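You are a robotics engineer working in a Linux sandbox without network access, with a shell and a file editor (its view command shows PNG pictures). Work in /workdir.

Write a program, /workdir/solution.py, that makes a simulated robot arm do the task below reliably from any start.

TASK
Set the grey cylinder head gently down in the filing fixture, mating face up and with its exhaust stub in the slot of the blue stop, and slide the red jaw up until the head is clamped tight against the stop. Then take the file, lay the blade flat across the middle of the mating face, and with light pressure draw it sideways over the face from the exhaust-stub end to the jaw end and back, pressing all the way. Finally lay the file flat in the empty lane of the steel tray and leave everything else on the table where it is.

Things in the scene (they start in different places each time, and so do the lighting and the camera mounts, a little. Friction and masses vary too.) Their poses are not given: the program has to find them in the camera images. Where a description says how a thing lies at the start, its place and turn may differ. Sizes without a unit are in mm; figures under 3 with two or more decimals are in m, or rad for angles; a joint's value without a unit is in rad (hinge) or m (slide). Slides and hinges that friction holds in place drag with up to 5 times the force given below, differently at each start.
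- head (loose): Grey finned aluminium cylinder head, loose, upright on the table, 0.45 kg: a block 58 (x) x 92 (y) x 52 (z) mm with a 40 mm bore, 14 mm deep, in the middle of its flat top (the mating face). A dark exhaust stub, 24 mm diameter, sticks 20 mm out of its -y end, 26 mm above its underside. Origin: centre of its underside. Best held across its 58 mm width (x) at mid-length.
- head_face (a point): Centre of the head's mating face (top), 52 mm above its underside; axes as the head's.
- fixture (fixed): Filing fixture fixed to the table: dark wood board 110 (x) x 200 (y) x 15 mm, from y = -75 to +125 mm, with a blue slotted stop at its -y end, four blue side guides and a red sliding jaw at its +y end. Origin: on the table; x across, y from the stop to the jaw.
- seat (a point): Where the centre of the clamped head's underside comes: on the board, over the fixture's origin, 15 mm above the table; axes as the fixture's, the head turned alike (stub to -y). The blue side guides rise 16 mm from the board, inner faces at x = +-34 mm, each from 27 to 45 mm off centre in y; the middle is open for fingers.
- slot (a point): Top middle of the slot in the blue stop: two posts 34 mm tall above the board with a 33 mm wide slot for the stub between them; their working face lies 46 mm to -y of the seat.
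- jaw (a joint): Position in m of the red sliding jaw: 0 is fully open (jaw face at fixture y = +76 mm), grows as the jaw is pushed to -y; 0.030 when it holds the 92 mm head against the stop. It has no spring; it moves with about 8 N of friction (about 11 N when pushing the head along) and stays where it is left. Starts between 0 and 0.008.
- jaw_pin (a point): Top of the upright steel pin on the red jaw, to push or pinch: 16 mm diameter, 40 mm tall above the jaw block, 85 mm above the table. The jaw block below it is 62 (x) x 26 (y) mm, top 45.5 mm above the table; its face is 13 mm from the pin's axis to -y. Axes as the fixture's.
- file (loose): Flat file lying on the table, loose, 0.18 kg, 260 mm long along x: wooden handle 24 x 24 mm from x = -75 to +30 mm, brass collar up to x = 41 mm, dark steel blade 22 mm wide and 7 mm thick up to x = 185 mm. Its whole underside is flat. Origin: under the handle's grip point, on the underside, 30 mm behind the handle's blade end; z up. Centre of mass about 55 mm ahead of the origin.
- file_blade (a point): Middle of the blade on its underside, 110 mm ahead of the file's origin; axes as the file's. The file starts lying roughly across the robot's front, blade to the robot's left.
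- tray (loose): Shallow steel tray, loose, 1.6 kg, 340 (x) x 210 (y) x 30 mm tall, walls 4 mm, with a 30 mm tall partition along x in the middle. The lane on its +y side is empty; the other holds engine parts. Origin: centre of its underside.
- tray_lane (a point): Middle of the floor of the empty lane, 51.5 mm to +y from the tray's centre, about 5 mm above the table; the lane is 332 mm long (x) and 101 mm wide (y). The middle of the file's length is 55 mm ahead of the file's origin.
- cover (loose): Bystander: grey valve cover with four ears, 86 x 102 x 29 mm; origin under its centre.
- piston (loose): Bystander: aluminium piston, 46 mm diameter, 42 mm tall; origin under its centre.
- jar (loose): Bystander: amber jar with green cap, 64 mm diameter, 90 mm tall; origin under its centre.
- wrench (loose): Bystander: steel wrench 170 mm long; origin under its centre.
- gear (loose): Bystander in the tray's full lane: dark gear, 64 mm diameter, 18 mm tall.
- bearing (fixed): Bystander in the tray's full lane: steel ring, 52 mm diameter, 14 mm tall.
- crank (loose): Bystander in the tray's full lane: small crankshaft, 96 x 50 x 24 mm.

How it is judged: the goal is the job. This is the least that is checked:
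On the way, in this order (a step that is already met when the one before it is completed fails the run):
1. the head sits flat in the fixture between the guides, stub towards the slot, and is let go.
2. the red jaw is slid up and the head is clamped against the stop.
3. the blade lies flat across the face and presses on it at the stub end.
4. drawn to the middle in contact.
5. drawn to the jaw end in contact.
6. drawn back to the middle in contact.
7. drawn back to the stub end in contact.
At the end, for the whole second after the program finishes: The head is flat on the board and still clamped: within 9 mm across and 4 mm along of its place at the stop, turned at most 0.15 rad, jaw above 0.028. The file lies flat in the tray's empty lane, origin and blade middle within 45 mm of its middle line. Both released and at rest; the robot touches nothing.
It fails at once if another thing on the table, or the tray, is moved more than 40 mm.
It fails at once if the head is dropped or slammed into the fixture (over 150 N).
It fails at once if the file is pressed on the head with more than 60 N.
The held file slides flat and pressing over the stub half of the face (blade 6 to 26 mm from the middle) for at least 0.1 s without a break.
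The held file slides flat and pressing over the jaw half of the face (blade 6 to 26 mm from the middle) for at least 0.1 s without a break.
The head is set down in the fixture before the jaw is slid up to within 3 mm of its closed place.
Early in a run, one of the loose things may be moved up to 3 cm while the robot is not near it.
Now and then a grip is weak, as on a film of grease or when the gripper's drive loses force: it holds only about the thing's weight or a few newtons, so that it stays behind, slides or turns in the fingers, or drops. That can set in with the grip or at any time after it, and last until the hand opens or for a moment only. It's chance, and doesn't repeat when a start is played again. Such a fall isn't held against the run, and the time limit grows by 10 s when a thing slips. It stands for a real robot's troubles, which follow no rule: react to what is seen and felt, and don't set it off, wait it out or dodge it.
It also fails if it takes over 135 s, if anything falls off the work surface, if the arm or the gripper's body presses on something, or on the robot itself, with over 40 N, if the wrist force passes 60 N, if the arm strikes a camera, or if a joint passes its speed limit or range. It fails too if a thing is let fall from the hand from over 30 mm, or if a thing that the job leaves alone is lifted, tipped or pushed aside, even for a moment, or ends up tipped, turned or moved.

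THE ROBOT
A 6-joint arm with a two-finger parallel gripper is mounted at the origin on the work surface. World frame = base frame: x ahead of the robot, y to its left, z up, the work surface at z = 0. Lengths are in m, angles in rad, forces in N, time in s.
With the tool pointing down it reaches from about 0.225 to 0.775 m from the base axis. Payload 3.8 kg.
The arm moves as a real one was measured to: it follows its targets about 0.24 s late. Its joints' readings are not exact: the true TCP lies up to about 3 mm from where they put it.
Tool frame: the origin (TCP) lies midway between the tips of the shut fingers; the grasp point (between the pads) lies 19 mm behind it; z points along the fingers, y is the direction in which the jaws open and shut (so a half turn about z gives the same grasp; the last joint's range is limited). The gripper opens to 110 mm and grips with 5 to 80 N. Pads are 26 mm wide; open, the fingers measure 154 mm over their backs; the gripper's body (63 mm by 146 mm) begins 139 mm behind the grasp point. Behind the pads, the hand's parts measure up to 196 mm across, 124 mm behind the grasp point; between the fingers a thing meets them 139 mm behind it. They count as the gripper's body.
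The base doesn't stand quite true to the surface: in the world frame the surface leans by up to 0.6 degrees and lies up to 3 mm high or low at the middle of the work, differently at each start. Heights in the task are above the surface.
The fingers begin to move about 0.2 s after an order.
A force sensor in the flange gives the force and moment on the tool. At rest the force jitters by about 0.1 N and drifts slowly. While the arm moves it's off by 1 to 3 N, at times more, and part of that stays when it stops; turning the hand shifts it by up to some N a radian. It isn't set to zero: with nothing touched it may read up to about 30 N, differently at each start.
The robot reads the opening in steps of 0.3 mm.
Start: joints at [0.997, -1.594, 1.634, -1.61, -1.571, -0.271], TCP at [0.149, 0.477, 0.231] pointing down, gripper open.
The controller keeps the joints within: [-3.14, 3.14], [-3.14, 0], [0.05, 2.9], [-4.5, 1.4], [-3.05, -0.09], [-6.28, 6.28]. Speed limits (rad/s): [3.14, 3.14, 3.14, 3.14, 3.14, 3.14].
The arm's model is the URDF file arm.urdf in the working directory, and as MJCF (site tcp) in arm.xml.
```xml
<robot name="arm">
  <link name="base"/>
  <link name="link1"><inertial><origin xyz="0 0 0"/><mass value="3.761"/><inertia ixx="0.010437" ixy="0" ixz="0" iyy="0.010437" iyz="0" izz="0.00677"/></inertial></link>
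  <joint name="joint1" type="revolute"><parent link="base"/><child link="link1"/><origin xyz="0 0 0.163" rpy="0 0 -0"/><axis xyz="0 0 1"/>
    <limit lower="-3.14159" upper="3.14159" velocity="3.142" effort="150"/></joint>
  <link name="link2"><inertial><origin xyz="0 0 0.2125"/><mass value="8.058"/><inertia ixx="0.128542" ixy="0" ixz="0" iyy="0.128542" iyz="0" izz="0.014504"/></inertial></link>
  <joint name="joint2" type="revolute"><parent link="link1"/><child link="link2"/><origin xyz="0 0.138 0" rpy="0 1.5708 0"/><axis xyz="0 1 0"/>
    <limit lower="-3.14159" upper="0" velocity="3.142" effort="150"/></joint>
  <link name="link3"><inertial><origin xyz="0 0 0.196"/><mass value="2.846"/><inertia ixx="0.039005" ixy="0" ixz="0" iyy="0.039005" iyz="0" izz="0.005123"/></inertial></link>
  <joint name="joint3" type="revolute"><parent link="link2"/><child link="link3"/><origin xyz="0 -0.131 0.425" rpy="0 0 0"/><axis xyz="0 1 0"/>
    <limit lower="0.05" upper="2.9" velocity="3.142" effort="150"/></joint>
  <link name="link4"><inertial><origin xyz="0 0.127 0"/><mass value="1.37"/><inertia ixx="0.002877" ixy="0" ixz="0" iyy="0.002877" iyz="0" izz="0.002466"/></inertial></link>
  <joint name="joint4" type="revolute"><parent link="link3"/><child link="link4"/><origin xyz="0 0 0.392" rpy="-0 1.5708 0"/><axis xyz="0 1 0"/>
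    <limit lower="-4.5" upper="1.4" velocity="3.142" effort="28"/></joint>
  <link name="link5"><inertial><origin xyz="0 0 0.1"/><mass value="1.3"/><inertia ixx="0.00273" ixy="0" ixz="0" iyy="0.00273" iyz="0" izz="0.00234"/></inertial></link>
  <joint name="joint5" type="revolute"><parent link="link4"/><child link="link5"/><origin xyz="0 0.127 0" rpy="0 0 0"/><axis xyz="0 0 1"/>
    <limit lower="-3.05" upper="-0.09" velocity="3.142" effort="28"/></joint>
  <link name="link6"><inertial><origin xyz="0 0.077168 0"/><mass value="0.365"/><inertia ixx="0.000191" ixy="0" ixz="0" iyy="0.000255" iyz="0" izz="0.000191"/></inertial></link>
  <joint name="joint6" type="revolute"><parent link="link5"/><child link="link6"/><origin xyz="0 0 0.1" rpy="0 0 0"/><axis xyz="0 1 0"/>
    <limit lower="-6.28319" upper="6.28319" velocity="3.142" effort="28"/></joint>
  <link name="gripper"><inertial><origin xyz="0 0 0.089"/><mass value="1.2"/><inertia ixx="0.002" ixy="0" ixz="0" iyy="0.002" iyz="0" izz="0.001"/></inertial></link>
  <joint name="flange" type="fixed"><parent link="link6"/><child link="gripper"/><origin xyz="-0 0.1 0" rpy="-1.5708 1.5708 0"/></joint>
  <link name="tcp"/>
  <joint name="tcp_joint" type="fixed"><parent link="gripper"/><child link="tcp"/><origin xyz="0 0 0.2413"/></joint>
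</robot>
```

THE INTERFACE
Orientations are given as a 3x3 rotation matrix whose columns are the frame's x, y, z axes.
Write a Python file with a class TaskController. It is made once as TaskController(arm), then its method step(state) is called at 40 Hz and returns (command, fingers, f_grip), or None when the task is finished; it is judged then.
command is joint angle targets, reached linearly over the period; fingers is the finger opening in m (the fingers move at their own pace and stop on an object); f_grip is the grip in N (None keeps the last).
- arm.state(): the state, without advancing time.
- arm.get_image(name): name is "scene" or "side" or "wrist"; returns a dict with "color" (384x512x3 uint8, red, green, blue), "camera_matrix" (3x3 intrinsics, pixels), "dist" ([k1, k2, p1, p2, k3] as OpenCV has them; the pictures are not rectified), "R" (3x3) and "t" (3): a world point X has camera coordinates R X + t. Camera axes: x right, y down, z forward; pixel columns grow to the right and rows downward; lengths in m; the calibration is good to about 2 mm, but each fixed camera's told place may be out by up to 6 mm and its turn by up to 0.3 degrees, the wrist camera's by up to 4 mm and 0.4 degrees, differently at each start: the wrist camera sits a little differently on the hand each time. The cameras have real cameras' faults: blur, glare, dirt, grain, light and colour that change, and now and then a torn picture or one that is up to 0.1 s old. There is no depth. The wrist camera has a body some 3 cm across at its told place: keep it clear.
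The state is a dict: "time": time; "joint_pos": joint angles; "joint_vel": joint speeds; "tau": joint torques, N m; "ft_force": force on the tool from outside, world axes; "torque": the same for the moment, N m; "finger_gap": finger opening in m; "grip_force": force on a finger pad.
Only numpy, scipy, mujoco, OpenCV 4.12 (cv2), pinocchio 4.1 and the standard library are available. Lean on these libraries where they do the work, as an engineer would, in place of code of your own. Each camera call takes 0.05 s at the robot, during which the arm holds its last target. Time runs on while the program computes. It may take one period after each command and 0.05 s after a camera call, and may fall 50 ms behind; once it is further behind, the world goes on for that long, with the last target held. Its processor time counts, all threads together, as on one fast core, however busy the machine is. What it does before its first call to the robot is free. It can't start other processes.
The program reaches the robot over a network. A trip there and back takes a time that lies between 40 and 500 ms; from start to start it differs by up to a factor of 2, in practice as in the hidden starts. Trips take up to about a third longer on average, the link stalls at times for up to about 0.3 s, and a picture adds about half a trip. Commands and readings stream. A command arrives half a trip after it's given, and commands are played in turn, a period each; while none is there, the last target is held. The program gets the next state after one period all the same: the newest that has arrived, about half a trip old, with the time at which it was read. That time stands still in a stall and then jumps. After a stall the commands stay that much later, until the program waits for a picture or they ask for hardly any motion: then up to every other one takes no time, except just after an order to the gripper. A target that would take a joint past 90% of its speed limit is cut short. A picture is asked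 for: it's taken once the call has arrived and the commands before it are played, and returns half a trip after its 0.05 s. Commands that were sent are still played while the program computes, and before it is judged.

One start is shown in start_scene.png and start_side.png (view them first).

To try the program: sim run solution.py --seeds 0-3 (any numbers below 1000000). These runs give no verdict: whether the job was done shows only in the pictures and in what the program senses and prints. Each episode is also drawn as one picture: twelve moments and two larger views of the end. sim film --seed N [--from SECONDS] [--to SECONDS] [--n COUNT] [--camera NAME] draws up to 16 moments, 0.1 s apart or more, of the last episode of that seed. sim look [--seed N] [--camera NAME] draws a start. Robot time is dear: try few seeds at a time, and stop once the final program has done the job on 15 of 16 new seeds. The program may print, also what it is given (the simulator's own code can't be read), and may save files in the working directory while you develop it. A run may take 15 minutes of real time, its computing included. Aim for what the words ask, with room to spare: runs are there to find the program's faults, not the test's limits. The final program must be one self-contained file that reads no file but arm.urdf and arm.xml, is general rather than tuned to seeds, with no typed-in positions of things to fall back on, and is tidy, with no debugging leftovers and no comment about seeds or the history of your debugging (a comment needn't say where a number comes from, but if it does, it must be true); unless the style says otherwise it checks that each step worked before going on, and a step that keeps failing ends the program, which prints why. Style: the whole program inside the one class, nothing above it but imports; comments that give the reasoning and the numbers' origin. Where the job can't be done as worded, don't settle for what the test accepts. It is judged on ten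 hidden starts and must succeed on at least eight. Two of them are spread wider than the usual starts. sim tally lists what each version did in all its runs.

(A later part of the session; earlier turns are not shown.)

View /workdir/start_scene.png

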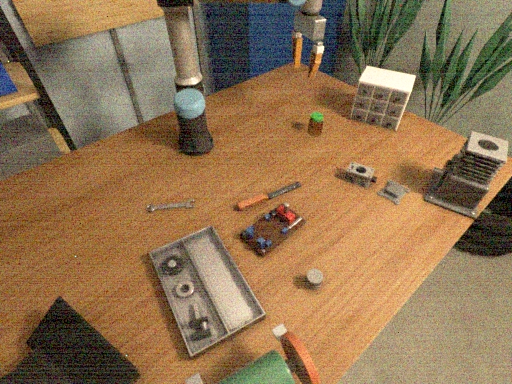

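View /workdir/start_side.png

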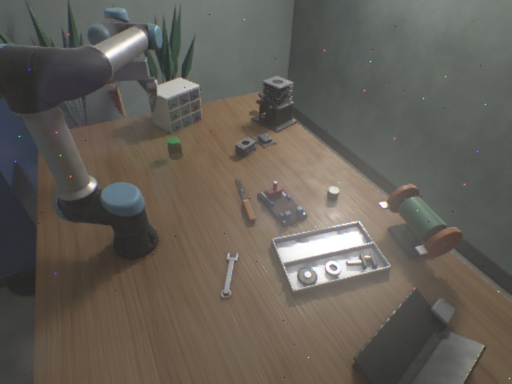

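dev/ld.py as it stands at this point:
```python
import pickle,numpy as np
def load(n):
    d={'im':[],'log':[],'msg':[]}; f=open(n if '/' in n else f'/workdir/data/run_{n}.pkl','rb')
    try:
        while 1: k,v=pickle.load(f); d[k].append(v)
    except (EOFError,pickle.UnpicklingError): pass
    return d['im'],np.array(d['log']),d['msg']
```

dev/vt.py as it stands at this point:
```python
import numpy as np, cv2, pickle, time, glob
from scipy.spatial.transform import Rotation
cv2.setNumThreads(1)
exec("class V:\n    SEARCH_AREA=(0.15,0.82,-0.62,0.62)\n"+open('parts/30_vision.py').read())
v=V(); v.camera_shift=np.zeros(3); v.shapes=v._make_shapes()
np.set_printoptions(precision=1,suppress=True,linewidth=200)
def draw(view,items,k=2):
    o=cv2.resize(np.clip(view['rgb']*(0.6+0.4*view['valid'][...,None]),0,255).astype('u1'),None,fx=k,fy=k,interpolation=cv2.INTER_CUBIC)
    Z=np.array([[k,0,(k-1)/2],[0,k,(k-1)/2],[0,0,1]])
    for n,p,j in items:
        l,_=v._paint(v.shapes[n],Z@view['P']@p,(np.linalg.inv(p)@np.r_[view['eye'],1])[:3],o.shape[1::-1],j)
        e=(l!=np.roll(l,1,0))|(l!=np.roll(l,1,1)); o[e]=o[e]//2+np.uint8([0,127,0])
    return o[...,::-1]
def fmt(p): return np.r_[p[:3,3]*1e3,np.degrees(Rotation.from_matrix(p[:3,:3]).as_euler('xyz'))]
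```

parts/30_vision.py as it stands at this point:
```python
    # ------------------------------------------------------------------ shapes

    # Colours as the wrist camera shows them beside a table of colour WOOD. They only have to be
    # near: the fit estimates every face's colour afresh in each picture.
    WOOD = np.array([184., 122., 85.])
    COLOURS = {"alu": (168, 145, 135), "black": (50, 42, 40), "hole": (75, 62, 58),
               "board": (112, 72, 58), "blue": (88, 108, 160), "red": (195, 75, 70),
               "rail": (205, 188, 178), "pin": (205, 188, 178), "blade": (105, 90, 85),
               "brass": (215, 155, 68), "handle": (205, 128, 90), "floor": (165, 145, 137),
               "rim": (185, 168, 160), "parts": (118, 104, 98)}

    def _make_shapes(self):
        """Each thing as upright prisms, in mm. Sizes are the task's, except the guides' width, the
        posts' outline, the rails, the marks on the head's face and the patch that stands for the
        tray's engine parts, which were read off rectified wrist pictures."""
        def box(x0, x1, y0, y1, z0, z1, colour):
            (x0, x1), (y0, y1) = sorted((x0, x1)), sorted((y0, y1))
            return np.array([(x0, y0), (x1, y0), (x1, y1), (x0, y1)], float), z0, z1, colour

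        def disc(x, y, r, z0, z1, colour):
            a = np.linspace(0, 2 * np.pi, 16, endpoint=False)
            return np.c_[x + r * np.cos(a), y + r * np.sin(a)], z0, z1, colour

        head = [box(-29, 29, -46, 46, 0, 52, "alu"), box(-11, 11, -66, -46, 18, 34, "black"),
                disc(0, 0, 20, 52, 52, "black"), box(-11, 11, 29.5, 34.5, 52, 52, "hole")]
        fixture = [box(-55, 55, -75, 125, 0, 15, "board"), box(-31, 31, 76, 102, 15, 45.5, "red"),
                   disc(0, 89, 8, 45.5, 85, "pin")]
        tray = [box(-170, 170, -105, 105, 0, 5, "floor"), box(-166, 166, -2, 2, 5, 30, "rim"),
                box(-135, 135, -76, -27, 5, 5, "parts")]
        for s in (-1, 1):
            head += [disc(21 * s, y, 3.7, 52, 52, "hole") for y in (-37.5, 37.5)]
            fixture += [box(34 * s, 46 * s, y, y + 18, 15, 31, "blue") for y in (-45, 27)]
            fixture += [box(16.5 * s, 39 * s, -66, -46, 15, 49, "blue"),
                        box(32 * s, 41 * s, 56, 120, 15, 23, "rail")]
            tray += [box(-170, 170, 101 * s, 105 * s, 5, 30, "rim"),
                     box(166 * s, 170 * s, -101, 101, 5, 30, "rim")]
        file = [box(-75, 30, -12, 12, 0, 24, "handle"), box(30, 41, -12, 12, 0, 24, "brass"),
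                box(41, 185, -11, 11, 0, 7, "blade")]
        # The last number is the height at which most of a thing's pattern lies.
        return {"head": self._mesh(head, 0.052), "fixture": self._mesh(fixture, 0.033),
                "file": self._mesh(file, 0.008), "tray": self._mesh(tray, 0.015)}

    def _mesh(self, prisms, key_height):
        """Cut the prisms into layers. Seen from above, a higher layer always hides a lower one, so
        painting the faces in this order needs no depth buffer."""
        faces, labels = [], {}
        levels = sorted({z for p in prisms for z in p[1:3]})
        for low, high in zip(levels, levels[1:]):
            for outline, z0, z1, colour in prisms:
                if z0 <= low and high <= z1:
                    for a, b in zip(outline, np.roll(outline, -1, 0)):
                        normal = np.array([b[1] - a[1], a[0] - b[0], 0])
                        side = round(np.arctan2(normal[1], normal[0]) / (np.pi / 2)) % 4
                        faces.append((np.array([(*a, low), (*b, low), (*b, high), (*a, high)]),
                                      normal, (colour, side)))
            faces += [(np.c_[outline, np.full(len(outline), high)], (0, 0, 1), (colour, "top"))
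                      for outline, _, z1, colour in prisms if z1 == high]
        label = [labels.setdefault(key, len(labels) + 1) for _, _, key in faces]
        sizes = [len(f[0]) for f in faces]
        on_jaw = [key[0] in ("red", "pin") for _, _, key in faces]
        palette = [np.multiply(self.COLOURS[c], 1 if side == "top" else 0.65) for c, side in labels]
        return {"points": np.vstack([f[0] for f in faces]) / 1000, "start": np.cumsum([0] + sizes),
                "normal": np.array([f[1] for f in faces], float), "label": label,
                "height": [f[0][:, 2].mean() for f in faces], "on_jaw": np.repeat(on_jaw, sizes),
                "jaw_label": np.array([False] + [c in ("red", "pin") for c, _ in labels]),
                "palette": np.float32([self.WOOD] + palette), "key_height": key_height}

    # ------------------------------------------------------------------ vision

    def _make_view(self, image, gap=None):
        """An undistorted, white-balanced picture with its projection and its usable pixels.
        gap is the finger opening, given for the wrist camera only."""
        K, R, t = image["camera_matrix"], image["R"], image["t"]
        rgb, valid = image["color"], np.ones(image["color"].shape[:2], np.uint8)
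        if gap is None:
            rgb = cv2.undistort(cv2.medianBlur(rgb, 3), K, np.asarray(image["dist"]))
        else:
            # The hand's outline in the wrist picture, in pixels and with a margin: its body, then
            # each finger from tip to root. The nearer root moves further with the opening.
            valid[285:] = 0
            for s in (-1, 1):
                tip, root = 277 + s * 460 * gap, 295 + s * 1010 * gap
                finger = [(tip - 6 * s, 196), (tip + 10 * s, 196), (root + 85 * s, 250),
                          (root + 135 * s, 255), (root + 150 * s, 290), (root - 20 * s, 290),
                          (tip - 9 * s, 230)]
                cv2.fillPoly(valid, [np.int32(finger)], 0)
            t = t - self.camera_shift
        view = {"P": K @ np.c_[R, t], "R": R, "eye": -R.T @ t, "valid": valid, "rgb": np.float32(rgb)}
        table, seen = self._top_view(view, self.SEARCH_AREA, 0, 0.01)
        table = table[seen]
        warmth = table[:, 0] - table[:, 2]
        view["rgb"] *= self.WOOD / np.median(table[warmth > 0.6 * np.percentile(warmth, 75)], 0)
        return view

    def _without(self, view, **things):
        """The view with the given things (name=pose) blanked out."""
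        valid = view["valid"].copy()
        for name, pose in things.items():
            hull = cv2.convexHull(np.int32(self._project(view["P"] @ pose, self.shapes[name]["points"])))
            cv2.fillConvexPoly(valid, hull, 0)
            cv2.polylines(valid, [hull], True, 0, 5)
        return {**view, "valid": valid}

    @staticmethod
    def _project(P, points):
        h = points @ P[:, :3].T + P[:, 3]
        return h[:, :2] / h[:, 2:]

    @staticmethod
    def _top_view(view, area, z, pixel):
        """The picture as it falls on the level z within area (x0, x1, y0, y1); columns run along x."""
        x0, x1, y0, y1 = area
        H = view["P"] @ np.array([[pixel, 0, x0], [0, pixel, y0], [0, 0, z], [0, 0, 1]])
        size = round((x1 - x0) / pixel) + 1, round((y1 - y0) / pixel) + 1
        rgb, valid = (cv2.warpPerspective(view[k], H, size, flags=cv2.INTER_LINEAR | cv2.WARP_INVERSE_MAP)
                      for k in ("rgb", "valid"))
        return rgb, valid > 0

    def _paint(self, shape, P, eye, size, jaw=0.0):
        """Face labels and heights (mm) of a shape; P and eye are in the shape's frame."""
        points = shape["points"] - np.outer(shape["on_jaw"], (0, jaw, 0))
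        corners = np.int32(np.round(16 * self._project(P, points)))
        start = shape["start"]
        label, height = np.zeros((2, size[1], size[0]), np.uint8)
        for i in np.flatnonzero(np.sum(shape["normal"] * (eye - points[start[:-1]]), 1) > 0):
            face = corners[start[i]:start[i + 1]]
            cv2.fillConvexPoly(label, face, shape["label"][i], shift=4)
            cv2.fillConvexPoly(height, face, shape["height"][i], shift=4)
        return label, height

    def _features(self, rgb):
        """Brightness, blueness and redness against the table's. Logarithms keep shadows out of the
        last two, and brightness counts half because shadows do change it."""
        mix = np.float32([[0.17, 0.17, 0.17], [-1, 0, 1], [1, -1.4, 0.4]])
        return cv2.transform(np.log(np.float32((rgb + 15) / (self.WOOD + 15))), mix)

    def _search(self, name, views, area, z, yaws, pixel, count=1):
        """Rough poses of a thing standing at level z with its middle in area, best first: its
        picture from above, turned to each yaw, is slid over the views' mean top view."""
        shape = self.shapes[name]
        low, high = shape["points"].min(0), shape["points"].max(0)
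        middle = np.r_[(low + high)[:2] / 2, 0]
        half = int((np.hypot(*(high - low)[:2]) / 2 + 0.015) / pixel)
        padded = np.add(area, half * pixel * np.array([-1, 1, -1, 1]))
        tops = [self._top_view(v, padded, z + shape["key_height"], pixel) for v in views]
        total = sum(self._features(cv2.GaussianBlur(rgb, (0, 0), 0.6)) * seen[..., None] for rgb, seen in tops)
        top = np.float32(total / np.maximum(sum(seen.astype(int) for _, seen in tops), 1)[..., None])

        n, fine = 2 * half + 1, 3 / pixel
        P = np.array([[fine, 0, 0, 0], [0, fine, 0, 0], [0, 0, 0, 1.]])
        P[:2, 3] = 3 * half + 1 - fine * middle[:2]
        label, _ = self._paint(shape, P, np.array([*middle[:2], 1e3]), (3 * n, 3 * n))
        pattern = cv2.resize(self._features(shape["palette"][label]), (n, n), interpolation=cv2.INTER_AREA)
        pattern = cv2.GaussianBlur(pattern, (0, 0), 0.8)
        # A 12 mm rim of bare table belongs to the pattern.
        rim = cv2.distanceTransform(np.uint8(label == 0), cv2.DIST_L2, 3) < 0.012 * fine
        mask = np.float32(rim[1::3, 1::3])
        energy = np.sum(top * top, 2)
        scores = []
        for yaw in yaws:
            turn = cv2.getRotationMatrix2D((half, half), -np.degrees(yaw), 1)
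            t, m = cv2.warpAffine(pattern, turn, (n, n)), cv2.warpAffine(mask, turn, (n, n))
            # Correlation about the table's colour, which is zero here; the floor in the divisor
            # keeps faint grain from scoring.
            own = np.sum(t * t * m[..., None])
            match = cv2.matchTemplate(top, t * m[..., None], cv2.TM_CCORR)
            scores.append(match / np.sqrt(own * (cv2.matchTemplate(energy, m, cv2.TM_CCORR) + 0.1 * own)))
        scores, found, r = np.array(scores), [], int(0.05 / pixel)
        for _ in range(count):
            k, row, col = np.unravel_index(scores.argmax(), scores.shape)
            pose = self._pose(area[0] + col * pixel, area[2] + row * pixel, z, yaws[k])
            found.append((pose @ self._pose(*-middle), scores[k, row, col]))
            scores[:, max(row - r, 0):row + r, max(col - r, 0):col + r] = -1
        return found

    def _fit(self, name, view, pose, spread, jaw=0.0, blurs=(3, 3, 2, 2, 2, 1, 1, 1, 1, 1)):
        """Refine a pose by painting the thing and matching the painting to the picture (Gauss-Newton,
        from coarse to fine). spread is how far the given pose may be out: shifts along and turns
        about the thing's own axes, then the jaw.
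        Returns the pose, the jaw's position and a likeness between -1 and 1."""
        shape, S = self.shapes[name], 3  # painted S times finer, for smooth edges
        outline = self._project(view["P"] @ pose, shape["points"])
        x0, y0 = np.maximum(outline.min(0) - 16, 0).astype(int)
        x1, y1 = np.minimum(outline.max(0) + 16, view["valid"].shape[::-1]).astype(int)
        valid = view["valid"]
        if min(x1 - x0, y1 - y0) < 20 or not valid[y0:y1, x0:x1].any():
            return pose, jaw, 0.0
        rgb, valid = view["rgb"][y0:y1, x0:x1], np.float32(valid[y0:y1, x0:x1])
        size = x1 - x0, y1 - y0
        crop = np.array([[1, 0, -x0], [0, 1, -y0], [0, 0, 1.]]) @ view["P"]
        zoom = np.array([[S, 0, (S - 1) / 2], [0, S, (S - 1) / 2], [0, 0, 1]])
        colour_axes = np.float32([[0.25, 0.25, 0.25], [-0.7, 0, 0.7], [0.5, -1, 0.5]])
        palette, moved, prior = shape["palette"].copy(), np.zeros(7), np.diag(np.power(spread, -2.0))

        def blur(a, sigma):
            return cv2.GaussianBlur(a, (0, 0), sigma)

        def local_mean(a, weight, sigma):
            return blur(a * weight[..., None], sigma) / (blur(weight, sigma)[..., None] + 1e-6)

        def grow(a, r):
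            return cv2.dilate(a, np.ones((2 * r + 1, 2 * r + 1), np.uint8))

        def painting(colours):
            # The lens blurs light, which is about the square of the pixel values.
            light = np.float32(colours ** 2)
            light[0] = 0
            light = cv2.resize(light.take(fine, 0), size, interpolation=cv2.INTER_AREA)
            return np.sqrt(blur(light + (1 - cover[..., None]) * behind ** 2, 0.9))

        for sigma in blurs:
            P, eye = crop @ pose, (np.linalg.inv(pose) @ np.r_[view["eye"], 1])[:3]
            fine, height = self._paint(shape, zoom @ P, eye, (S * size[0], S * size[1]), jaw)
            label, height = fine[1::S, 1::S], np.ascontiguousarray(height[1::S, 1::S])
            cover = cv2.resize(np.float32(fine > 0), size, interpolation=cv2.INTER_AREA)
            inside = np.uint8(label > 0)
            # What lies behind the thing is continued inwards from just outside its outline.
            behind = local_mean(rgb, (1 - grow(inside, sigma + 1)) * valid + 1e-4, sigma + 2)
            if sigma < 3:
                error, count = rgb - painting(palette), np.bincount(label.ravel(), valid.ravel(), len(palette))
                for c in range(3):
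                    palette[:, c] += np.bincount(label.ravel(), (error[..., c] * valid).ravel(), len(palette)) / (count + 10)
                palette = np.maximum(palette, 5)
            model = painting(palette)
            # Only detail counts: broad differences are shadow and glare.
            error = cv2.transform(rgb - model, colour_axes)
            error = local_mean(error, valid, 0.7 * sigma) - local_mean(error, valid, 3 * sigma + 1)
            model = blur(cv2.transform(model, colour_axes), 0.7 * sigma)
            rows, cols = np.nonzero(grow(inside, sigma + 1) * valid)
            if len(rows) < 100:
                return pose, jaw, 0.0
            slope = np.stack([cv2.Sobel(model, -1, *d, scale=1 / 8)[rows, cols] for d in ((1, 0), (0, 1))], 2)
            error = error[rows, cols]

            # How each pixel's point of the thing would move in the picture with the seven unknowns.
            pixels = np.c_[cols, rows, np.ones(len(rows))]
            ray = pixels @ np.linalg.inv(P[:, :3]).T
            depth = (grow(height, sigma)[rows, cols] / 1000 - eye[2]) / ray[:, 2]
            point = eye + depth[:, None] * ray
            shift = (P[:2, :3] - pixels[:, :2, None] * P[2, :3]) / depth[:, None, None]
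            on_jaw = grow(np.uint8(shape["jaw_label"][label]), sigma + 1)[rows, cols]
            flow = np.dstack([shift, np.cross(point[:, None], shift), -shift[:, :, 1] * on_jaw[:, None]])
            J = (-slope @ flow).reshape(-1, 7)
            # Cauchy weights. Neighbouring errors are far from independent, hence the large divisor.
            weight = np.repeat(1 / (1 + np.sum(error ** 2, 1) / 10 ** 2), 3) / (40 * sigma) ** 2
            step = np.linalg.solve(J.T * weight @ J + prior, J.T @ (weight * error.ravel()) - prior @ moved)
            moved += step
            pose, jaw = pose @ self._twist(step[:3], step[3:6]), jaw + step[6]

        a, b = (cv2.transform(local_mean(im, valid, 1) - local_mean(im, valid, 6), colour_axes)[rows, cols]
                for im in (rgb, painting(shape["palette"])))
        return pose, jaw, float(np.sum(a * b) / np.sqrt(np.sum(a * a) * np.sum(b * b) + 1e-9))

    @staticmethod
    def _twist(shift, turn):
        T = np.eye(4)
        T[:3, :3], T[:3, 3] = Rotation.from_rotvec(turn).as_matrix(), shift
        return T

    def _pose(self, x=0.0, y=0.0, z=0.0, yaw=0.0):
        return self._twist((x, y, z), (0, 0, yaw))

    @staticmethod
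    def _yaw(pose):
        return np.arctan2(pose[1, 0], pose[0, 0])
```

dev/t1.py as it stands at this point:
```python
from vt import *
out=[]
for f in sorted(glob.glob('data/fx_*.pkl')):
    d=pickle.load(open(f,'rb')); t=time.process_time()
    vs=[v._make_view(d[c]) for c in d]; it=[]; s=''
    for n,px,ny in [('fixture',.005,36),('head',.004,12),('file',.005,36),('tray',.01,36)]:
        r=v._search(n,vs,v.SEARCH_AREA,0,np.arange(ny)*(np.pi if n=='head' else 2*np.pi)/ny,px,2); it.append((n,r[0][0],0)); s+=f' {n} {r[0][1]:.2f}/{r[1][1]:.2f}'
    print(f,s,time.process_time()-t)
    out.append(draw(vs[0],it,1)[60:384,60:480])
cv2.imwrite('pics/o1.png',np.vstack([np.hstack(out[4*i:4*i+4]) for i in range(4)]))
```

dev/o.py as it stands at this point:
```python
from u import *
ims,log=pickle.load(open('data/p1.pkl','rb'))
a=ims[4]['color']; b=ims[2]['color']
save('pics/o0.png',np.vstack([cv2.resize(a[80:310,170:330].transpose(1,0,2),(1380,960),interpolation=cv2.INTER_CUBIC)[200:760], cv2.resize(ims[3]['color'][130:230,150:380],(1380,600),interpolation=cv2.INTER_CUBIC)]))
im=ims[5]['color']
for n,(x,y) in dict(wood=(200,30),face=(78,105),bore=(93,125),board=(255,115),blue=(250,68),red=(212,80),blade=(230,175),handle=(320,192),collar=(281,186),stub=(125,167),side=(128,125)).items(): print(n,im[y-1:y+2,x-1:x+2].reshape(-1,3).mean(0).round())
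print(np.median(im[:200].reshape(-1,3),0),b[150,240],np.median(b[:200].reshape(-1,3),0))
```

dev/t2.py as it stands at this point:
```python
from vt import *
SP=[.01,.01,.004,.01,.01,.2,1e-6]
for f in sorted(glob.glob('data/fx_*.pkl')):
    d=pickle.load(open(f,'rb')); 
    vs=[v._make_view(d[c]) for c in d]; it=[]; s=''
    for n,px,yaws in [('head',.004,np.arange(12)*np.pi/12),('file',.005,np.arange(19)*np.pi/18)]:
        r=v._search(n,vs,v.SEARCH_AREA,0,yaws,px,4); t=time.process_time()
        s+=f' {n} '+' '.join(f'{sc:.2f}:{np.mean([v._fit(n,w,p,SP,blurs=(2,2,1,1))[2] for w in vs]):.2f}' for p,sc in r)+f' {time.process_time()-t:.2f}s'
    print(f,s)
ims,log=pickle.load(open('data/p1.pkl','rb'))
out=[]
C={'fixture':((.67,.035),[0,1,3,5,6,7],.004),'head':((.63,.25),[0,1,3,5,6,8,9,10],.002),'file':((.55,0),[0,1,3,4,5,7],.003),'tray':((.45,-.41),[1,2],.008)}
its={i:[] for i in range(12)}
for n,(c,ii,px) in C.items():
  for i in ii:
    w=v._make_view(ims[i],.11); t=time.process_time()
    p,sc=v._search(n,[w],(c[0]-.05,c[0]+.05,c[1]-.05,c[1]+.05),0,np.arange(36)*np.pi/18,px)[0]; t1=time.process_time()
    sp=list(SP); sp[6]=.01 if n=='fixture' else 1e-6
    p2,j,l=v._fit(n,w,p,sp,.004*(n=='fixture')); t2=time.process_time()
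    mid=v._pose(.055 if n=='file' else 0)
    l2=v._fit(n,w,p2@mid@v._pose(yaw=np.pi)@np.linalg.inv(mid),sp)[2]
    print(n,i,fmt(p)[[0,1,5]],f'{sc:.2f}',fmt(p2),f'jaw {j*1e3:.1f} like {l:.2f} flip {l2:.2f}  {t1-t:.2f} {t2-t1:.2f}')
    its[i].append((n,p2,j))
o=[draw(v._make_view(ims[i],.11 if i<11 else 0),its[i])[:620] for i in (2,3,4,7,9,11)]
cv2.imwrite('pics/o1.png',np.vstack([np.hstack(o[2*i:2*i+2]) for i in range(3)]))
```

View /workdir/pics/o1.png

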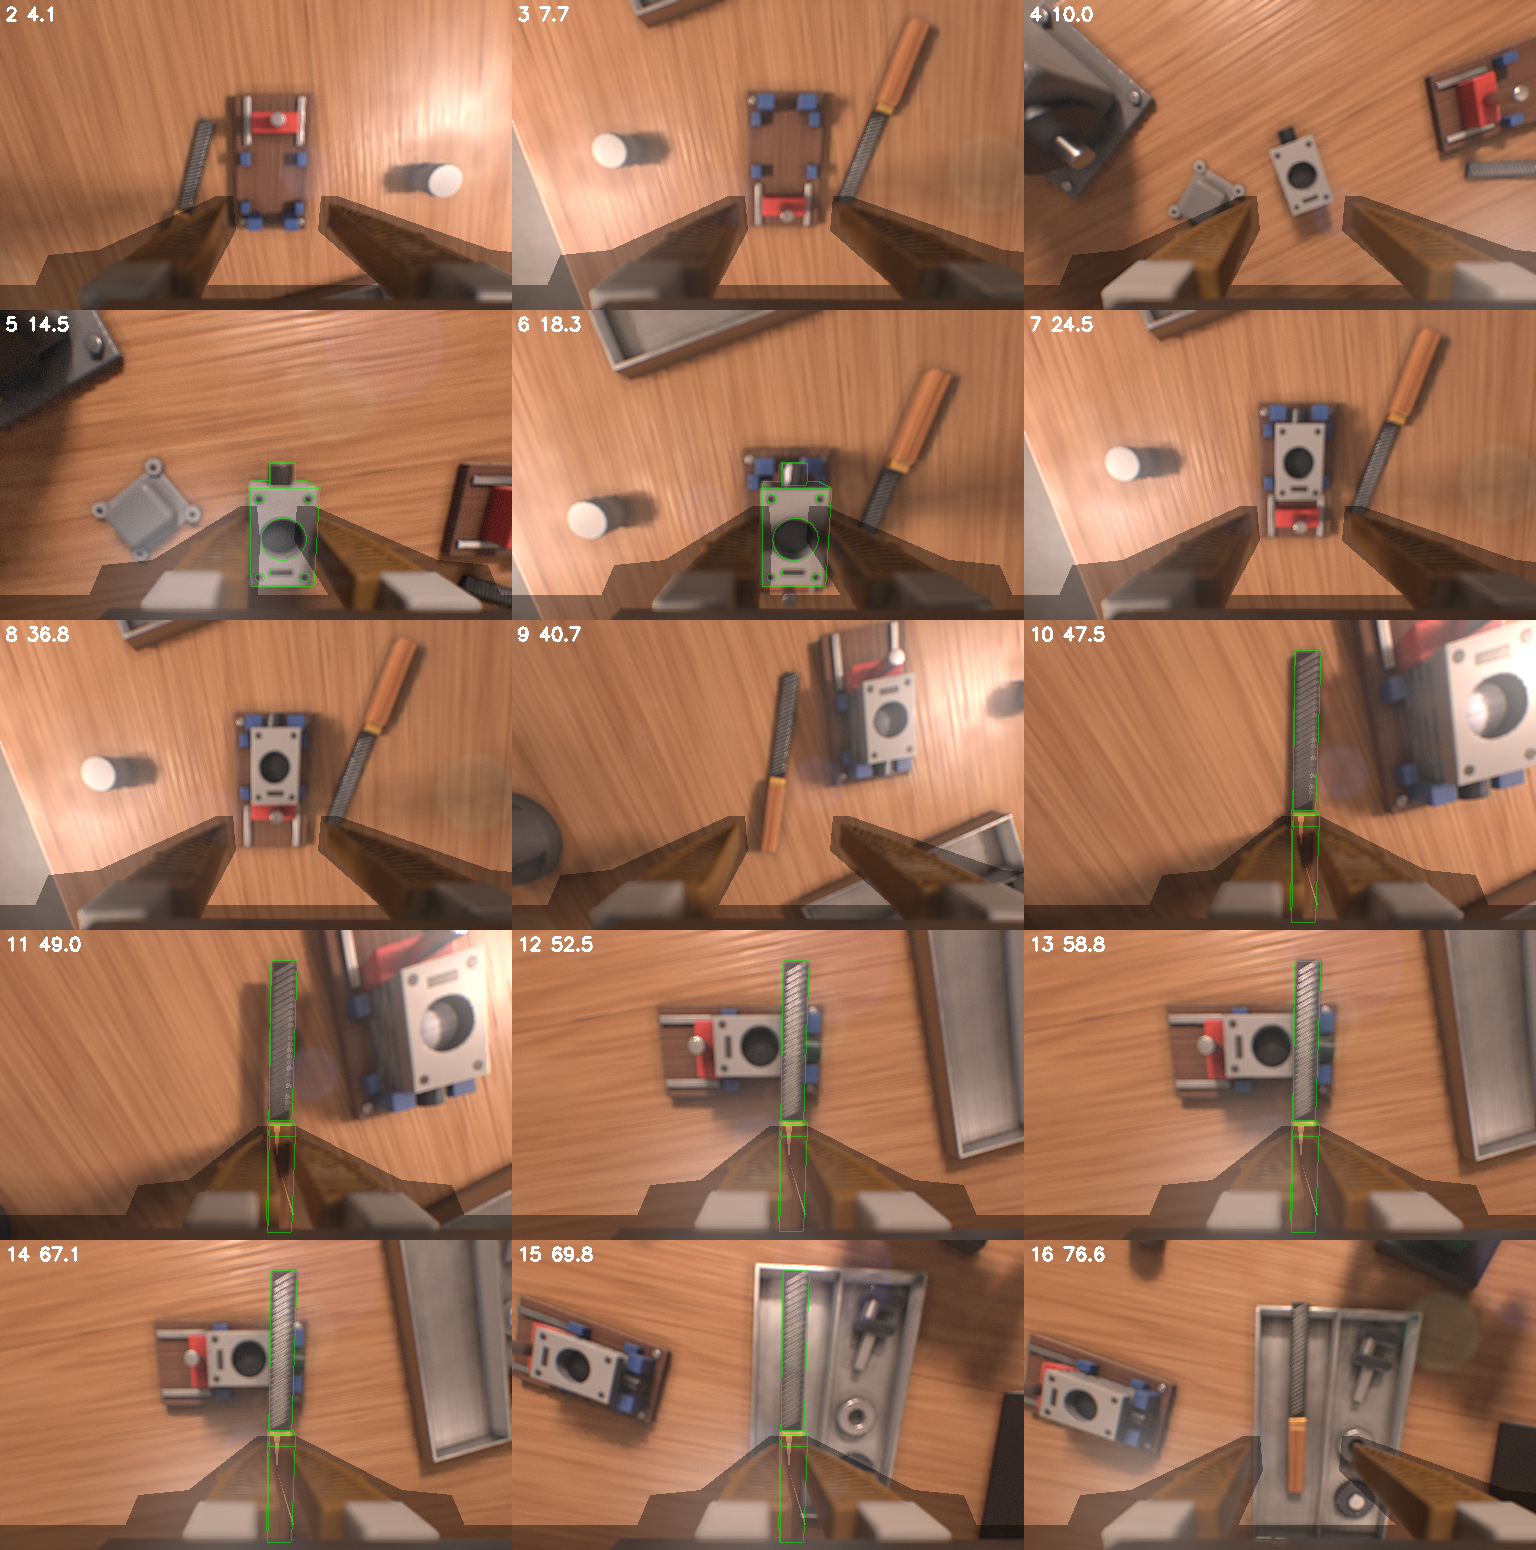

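```bash
cd /workdir; python - <<'E'
s=open('parts/30_vision.py').read()
s=s.replace('''        energy = np.sum(top * top, 2)
''','''        energy, known = np.sum(top * top, 2), np.float32(np.any([seen for _, seen in tops], 0))
''')
a=s.index("            # Correlation about the table's"); b=s.index("        scores, found, r =")
s=s[:a]+'''            # Correlation about the table's colour, which is zero here, over the pixels that are seen.
            # The floors in the divisor keep faint grain and mostly hidden places from scoring.
            own = np.sum(t * t, 2) * m
            match, there, shown = (cv2.matchTemplate(a, b, cv2.TM_CCORR)
                                   for a, b in ((top, t * m[..., None]), (energy, m), (known, own)))
            scores.append(match / np.sqrt((there + 0.1 * own.sum()) * np.maximum(shown, 0.5 * own.sum())))
'''+s[b:]
s=s.replace('''        a, b = (cv2.transform(local''','''        self.dbg = rgb, painting(shape["palette"]), model, behind
        a, b = (cv2.transform(local''')
open('parts/30_vision.py','w').write(s)
E
cat > dev/t3.py <<'E'
from vt import *
from ld import load
ims,L,msgs=load('5faa3'); im=ims[15]; v.camera_shift=im['shift']; w=v._make_view(im,im['gap']); w=v._without(w,file=im['tool']@im['in_hand'])
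p,sc=v._search('tray',[w],(.54,.64,-.38,-.28),0,np.radians(range(-5,26,3)),.006)[0]; print(fmt(p),sc)
t=time.process_time();p,_,l=v._fit('tray',w,p,(0.01, 0.01, 0.004, 0.005, 0.005, 0.2, 1e-6),blurs=(3,2,2,1)); print(fmt(p),l,time.process_time()-t)
o=np.hstack([np.clip(v.dbg[i],0,255).astype('u1') for i in (0,1,3)])[...,::-1]
cv2.imwrite('pics/o1.png',cv2.resize(o,None,fx=2,fy=2))
E
python dev/t3.py
```

View /workdir/pics/o1.png

```text
[ 600. -338.    0.    0.    0.    7.] 0.8734253
[ 599.  -334.1    0.7   -0.    -0.     6.9] 0.05824440345168114 0.4153681590000001
```

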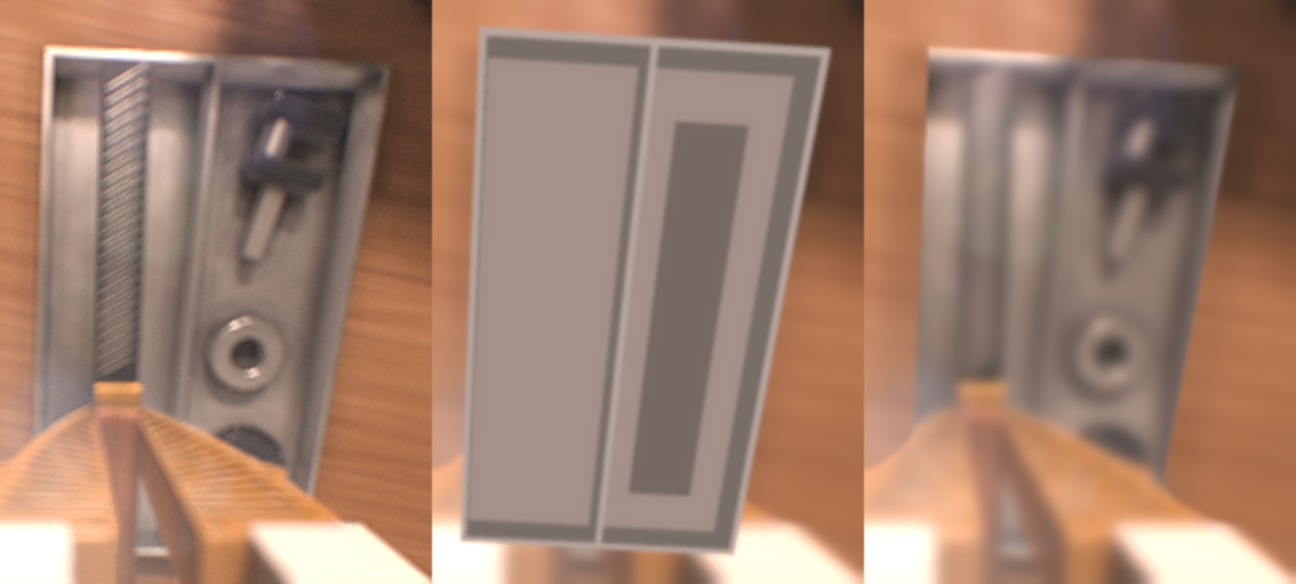

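```bash
cd /workdir; python - <<'E'
s=open('parts/30_vision.py').read()
s=s.replace("self._mesh(tray, 0.015)","self._mesh(tray, 0.026)")
s=s.replace('''        self.dbg = rgb, painting(shape["palette"]), model, behind\n''','')
s=s.replace('''    @staticmethod
    def _project(''','''    @staticmethod
    def _halved(view):
        """The view at half its size: quicker for a big thing, and the fit reaches twice as far."""
        return {**view, "P": np.diag([0.5, 0.5, 1]) @ view["P"], "rgb": cv2.pyrDown(view["rgb"]),
                "valid": view["valid"][::2, ::2].copy()}

    @staticmethod
    def _project(''')
open('parts/30_vision.py','w').write(s)
E
cat > dev/t3.py <<'E'
from vt import *
from ld import load
SP=(0.02, 0.02, 0.004, 0.005, 0.005, 0.2, 1e-6)
ims,L,msgs=load('5faa3'); im=ims[15]; v.camera_shift=im['shift']; w=v._make_view(im,im['gap']); w=v._without(w,file=im['tool']@im['in_hand'])
W=[(w,(.59,-.33)),(v._make_view(ims[16],.11),(.59,-.33))]; v.camera_shift=np.zeros(3)
p1=pickle.load(open('data/p1.pkl','rb'))[0]; W+=[(v._make_view(p1[i],.11),(.46,-.41)) for i in (1,2)]
o=[]
for w,(x,y) in W:
    t=time.process_time()
    p,sc=v._search('tray',[w],(x-.05,x+.05,y-.05,y+.05),0,np.radians(range(-5,26,3)),.006)[0]; print(fmt(p),sc)
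    p,_,l=v._fit('tray',v._halved(w),p,SP); print(fmt(p),l,time.process_time()-t); o.append(draw(w,[('tray',p,0)],1))
cv2.imwrite('pics/o1.png',np.vstack([np.hstack(o[:2]),np.hstack(o[2:])]))
for f in sorted(glob.glob('data/fx_*.pkl')):
    d=pickle.load(open(f,'rb')); vs=[v._make_view(d[c]) for c in d]; s=''
    t=time.process_time()
    for n,px,yaws in (("tray", 0.01, range(0, 360, 10)), ("fixture", 0.006, range(0, 360, 10)),("head", 0.004, range(0, 180, 15)), ("file", 0.005, range(0, 181, 10))):
        r=v._search(n,vs,v.SEARCH_AREA,0,np.radians(yaws),px,4); p=r[0][0]
        if n=='tray':
            a=[v._fit(n,w,p,SP) for w in vs]; s+=f"{fmt(p)[[0,1,5]]} {fmt(a[0][0])[[0,1,5]]} {fmt(a[1][0])[[0,1,5]]} flip {v._search(n,vs,v.SEARCH_AREA,0,[v._yaw(p)+np.pi],px)[0][1]:.2f}"
        s+=f' {n} '+' '.join(f'{sc:.2f}'+(f':{np.mean([v._fit(n,w,p,SP,blurs=(2,2,1,1))[2] for w in vs]):.2f}' if n in('head','file') else '') for p,sc in r[:(4 if n=='file' else 2)])
        vs=[v._without(w,**{n:p}) for w in vs]
    print(s,round(time.process_time()-t,1))
E
python dev/t3.py
```

View /workdir/pics/o1.png

```text
[ 594. -338.    0.    0.    0.    7.] 0.8730263
[ 588.6 -335.4   -3.7    0.     0.1    7.4] 0.4951586127281189 0.11415272399999998
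[ 594. -338.    0.    0.    0.    7.] 0.8497425
[ 588.5 -335.4   -3.8    0.     0.     7.7] 0.3958611786365509 0.11183723300000015
[ 458. -412.    0.    0.    0.   13.] 0.894857
[ 460.2 -408.6   -2.3    0.1    0.    13.8] 0.6497511863708496 0.06727554600000007
[ 464. -412.    0.    0.    0.   13.] 0.91774714
[ 461.5 -410.    -4.5   -0.     0.    13.6] 0.5795232057571411 0.11420084399999997
[ 590. -370.  -20.] [ 590.5 -369.7  -22.7] [ 592.5 -376.3  -22.5] flip 0.92 tray 0.93 0.86 fixture 0.82 0.66 head 0.85:0.81 0.77:0.32 file 0.79:0.43 0.78:0.60 0.78:0.67 0.76:0.85 0.8
[ 440. -370.   20.] [ 438.  -369.8   18.9] [ 446.4 -364.6   19. ] flip 0.92 tray 0.94 0.88 fixture 0.85 0.74 head 0.87:0.78 0.78:0.36 file 0.86:0.67 0.81:0.43 0.78:0.56 0.77:0.72 0.8
[ 460. -320.   20.] [ 455.8 -319.3   16.3] [ 461.1 -323.6   16.4] flip 0.91 tray 0.91 0.85 fixture 0.83 0.72 head 0.84:0.89 0.79:0.33 file 0.83:0.87 0.81:0.54 0.78:0.68 0.77:0.66 0.8
[ 570. -280.   10.] [ 569.1 -281.     7.7] [ 571.1 -278.2    7.1] flip 0.91 tray 0.92 0.86 fixture 0.81 0.63 head 0.82:0.80 0.77:0.34 file 0.80:0.72 0.77:0.65 0.76:0.61 0.75:0.63 0.8
[ 630. -330.  -10.] [ 635.2 -337.9   -9.6] [ 628.8 -336.9  -10.5] flip 0.86 tray 0.87 0.84 fixture 0.74 0.65 head 0.79:0.78 0.73:0.31 file 0.81:0.89 0.78:0.50 0.75:0.53 0.73:0.34 0.8
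[ 480. -420.   10.] [ 478.8 -417.1    4.7] [ 475.9 -417.1    4.9] flip 0.91 tray 0.92 0.86 fixture 0.77 0.62 head 0.84:0.88 0.76:0.29 file 0.83:0.74 0.81:0.52 0.77:0.60 0.76:0.70 0.8
[ 510. -340.    0.] [ 506.1 -336.1    2.9] [ 507.5 -343.7    2.5] flip 0.91 tray 0.92 0.84 fixture 0.79 0.74 head 0.83:0.90 0.77:0.36 file 0.82:0.65 0.77:0.63 0.76:0.57 0.75:0.57 0.8
[ 540. -380.   10.] [ 543.5 -375.4    7.4] [ 538.5 -372.3    7.6] flip 0.93 tray 0.93 0.86 fixture 0.79 0.62 head 0.84:0.79 0.77:0.33 file 0.78:0.52 0.76:0.61 0.76:0.68 0.75:0.68 0.8
[ 510. -440.   10.] [ 511.6 -441.4   12. ] [ 510.  -441.9   12.3] flip 0.91 tray 0.92 0.88 fixture 0.81 0.64 head 0.84:0.82 0.77:0.24 file 0.85:0.87 0.81:0.51 0.76:0.55 0.76:0.68 0.8
[ 530. -250.  -20.] [ 528.6 -251.4  -19.6] [ 519.8 -250.4  -19.4] flip 0.91 tray 0.92 0.85 fixture 0.83 0.69 head 0.81:0.88 0.76:0.38 file 0.80:0.80 0.79:0.59 0.77:0.46 0.75:0.67 0.7
[ 570. -300.   20.] [ 574.9 -299.5   23. ] [ 559.2 -301.5   22.8] flip 0.93 tray 0.93 0.88 fixture 0.82 0.64 head 0.84:0.83 0.76:0.31 file 0.84:0.79 0.78:0.63 0.78:0.66 0.77:0.42 0.8
[ 560. -390.   10.] [ 558.2 -391.4    6.2] [ 558.1 -392.5    6.5] flip 0.92 tray 0.92 0.85 fixture 0.78 0.64 head 0.87:0.90 0.78:0.35 file 0.90:0.88 0.78:0.69 0.77:0.55 0.76:0.61 0.8
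[ 540. -450.    0.] [ 538.  -446.1   -0.5] [ 533.8 -451.3   -0.5] flip 0.91 tray 0.92 0.87 fixture 0.71 0.64 head 0.81:0.68 0.72:0.30 file 0.84:0.87 0.77:0.44 0.76:0.49 0.74:0.55 0.8
[ 540. -280.   10.] [ 536.6 -279.1    9. ] [ 535.  -278.7    8.8] flip 0.90 tray 0.91 0.84 fixture 0.80 0.68 head 0.83:0.81 0.76:0.26 file 0.82:0.38 0.77:0.42 0.77:0.56 0.76:0.35 0.8
[ 580. -220.   30.] [ 576.4 -220.6   32.6] [ 581.3 -219.7   32.9] flip 0.91 tray 0.92 0.86 fixture 0.78 0.63 head 0.83:0.87 0.78:0.39 file 0.80:0.76 0.79:0.58 0.76:0.62 0.76:0.74 0.8
[ 630. -260.   10.] [ 627.7 -264.6    5.5] [ 629.9 -266.5    5.1] flip 0.85 tray 0.87 0.83 fixture 0.74 0.72 head 0.84:0.84 0.78:0.18 file 0.86:0.80 0.76:0.51 0.74:0.76 0.74:0.51 0.8
```

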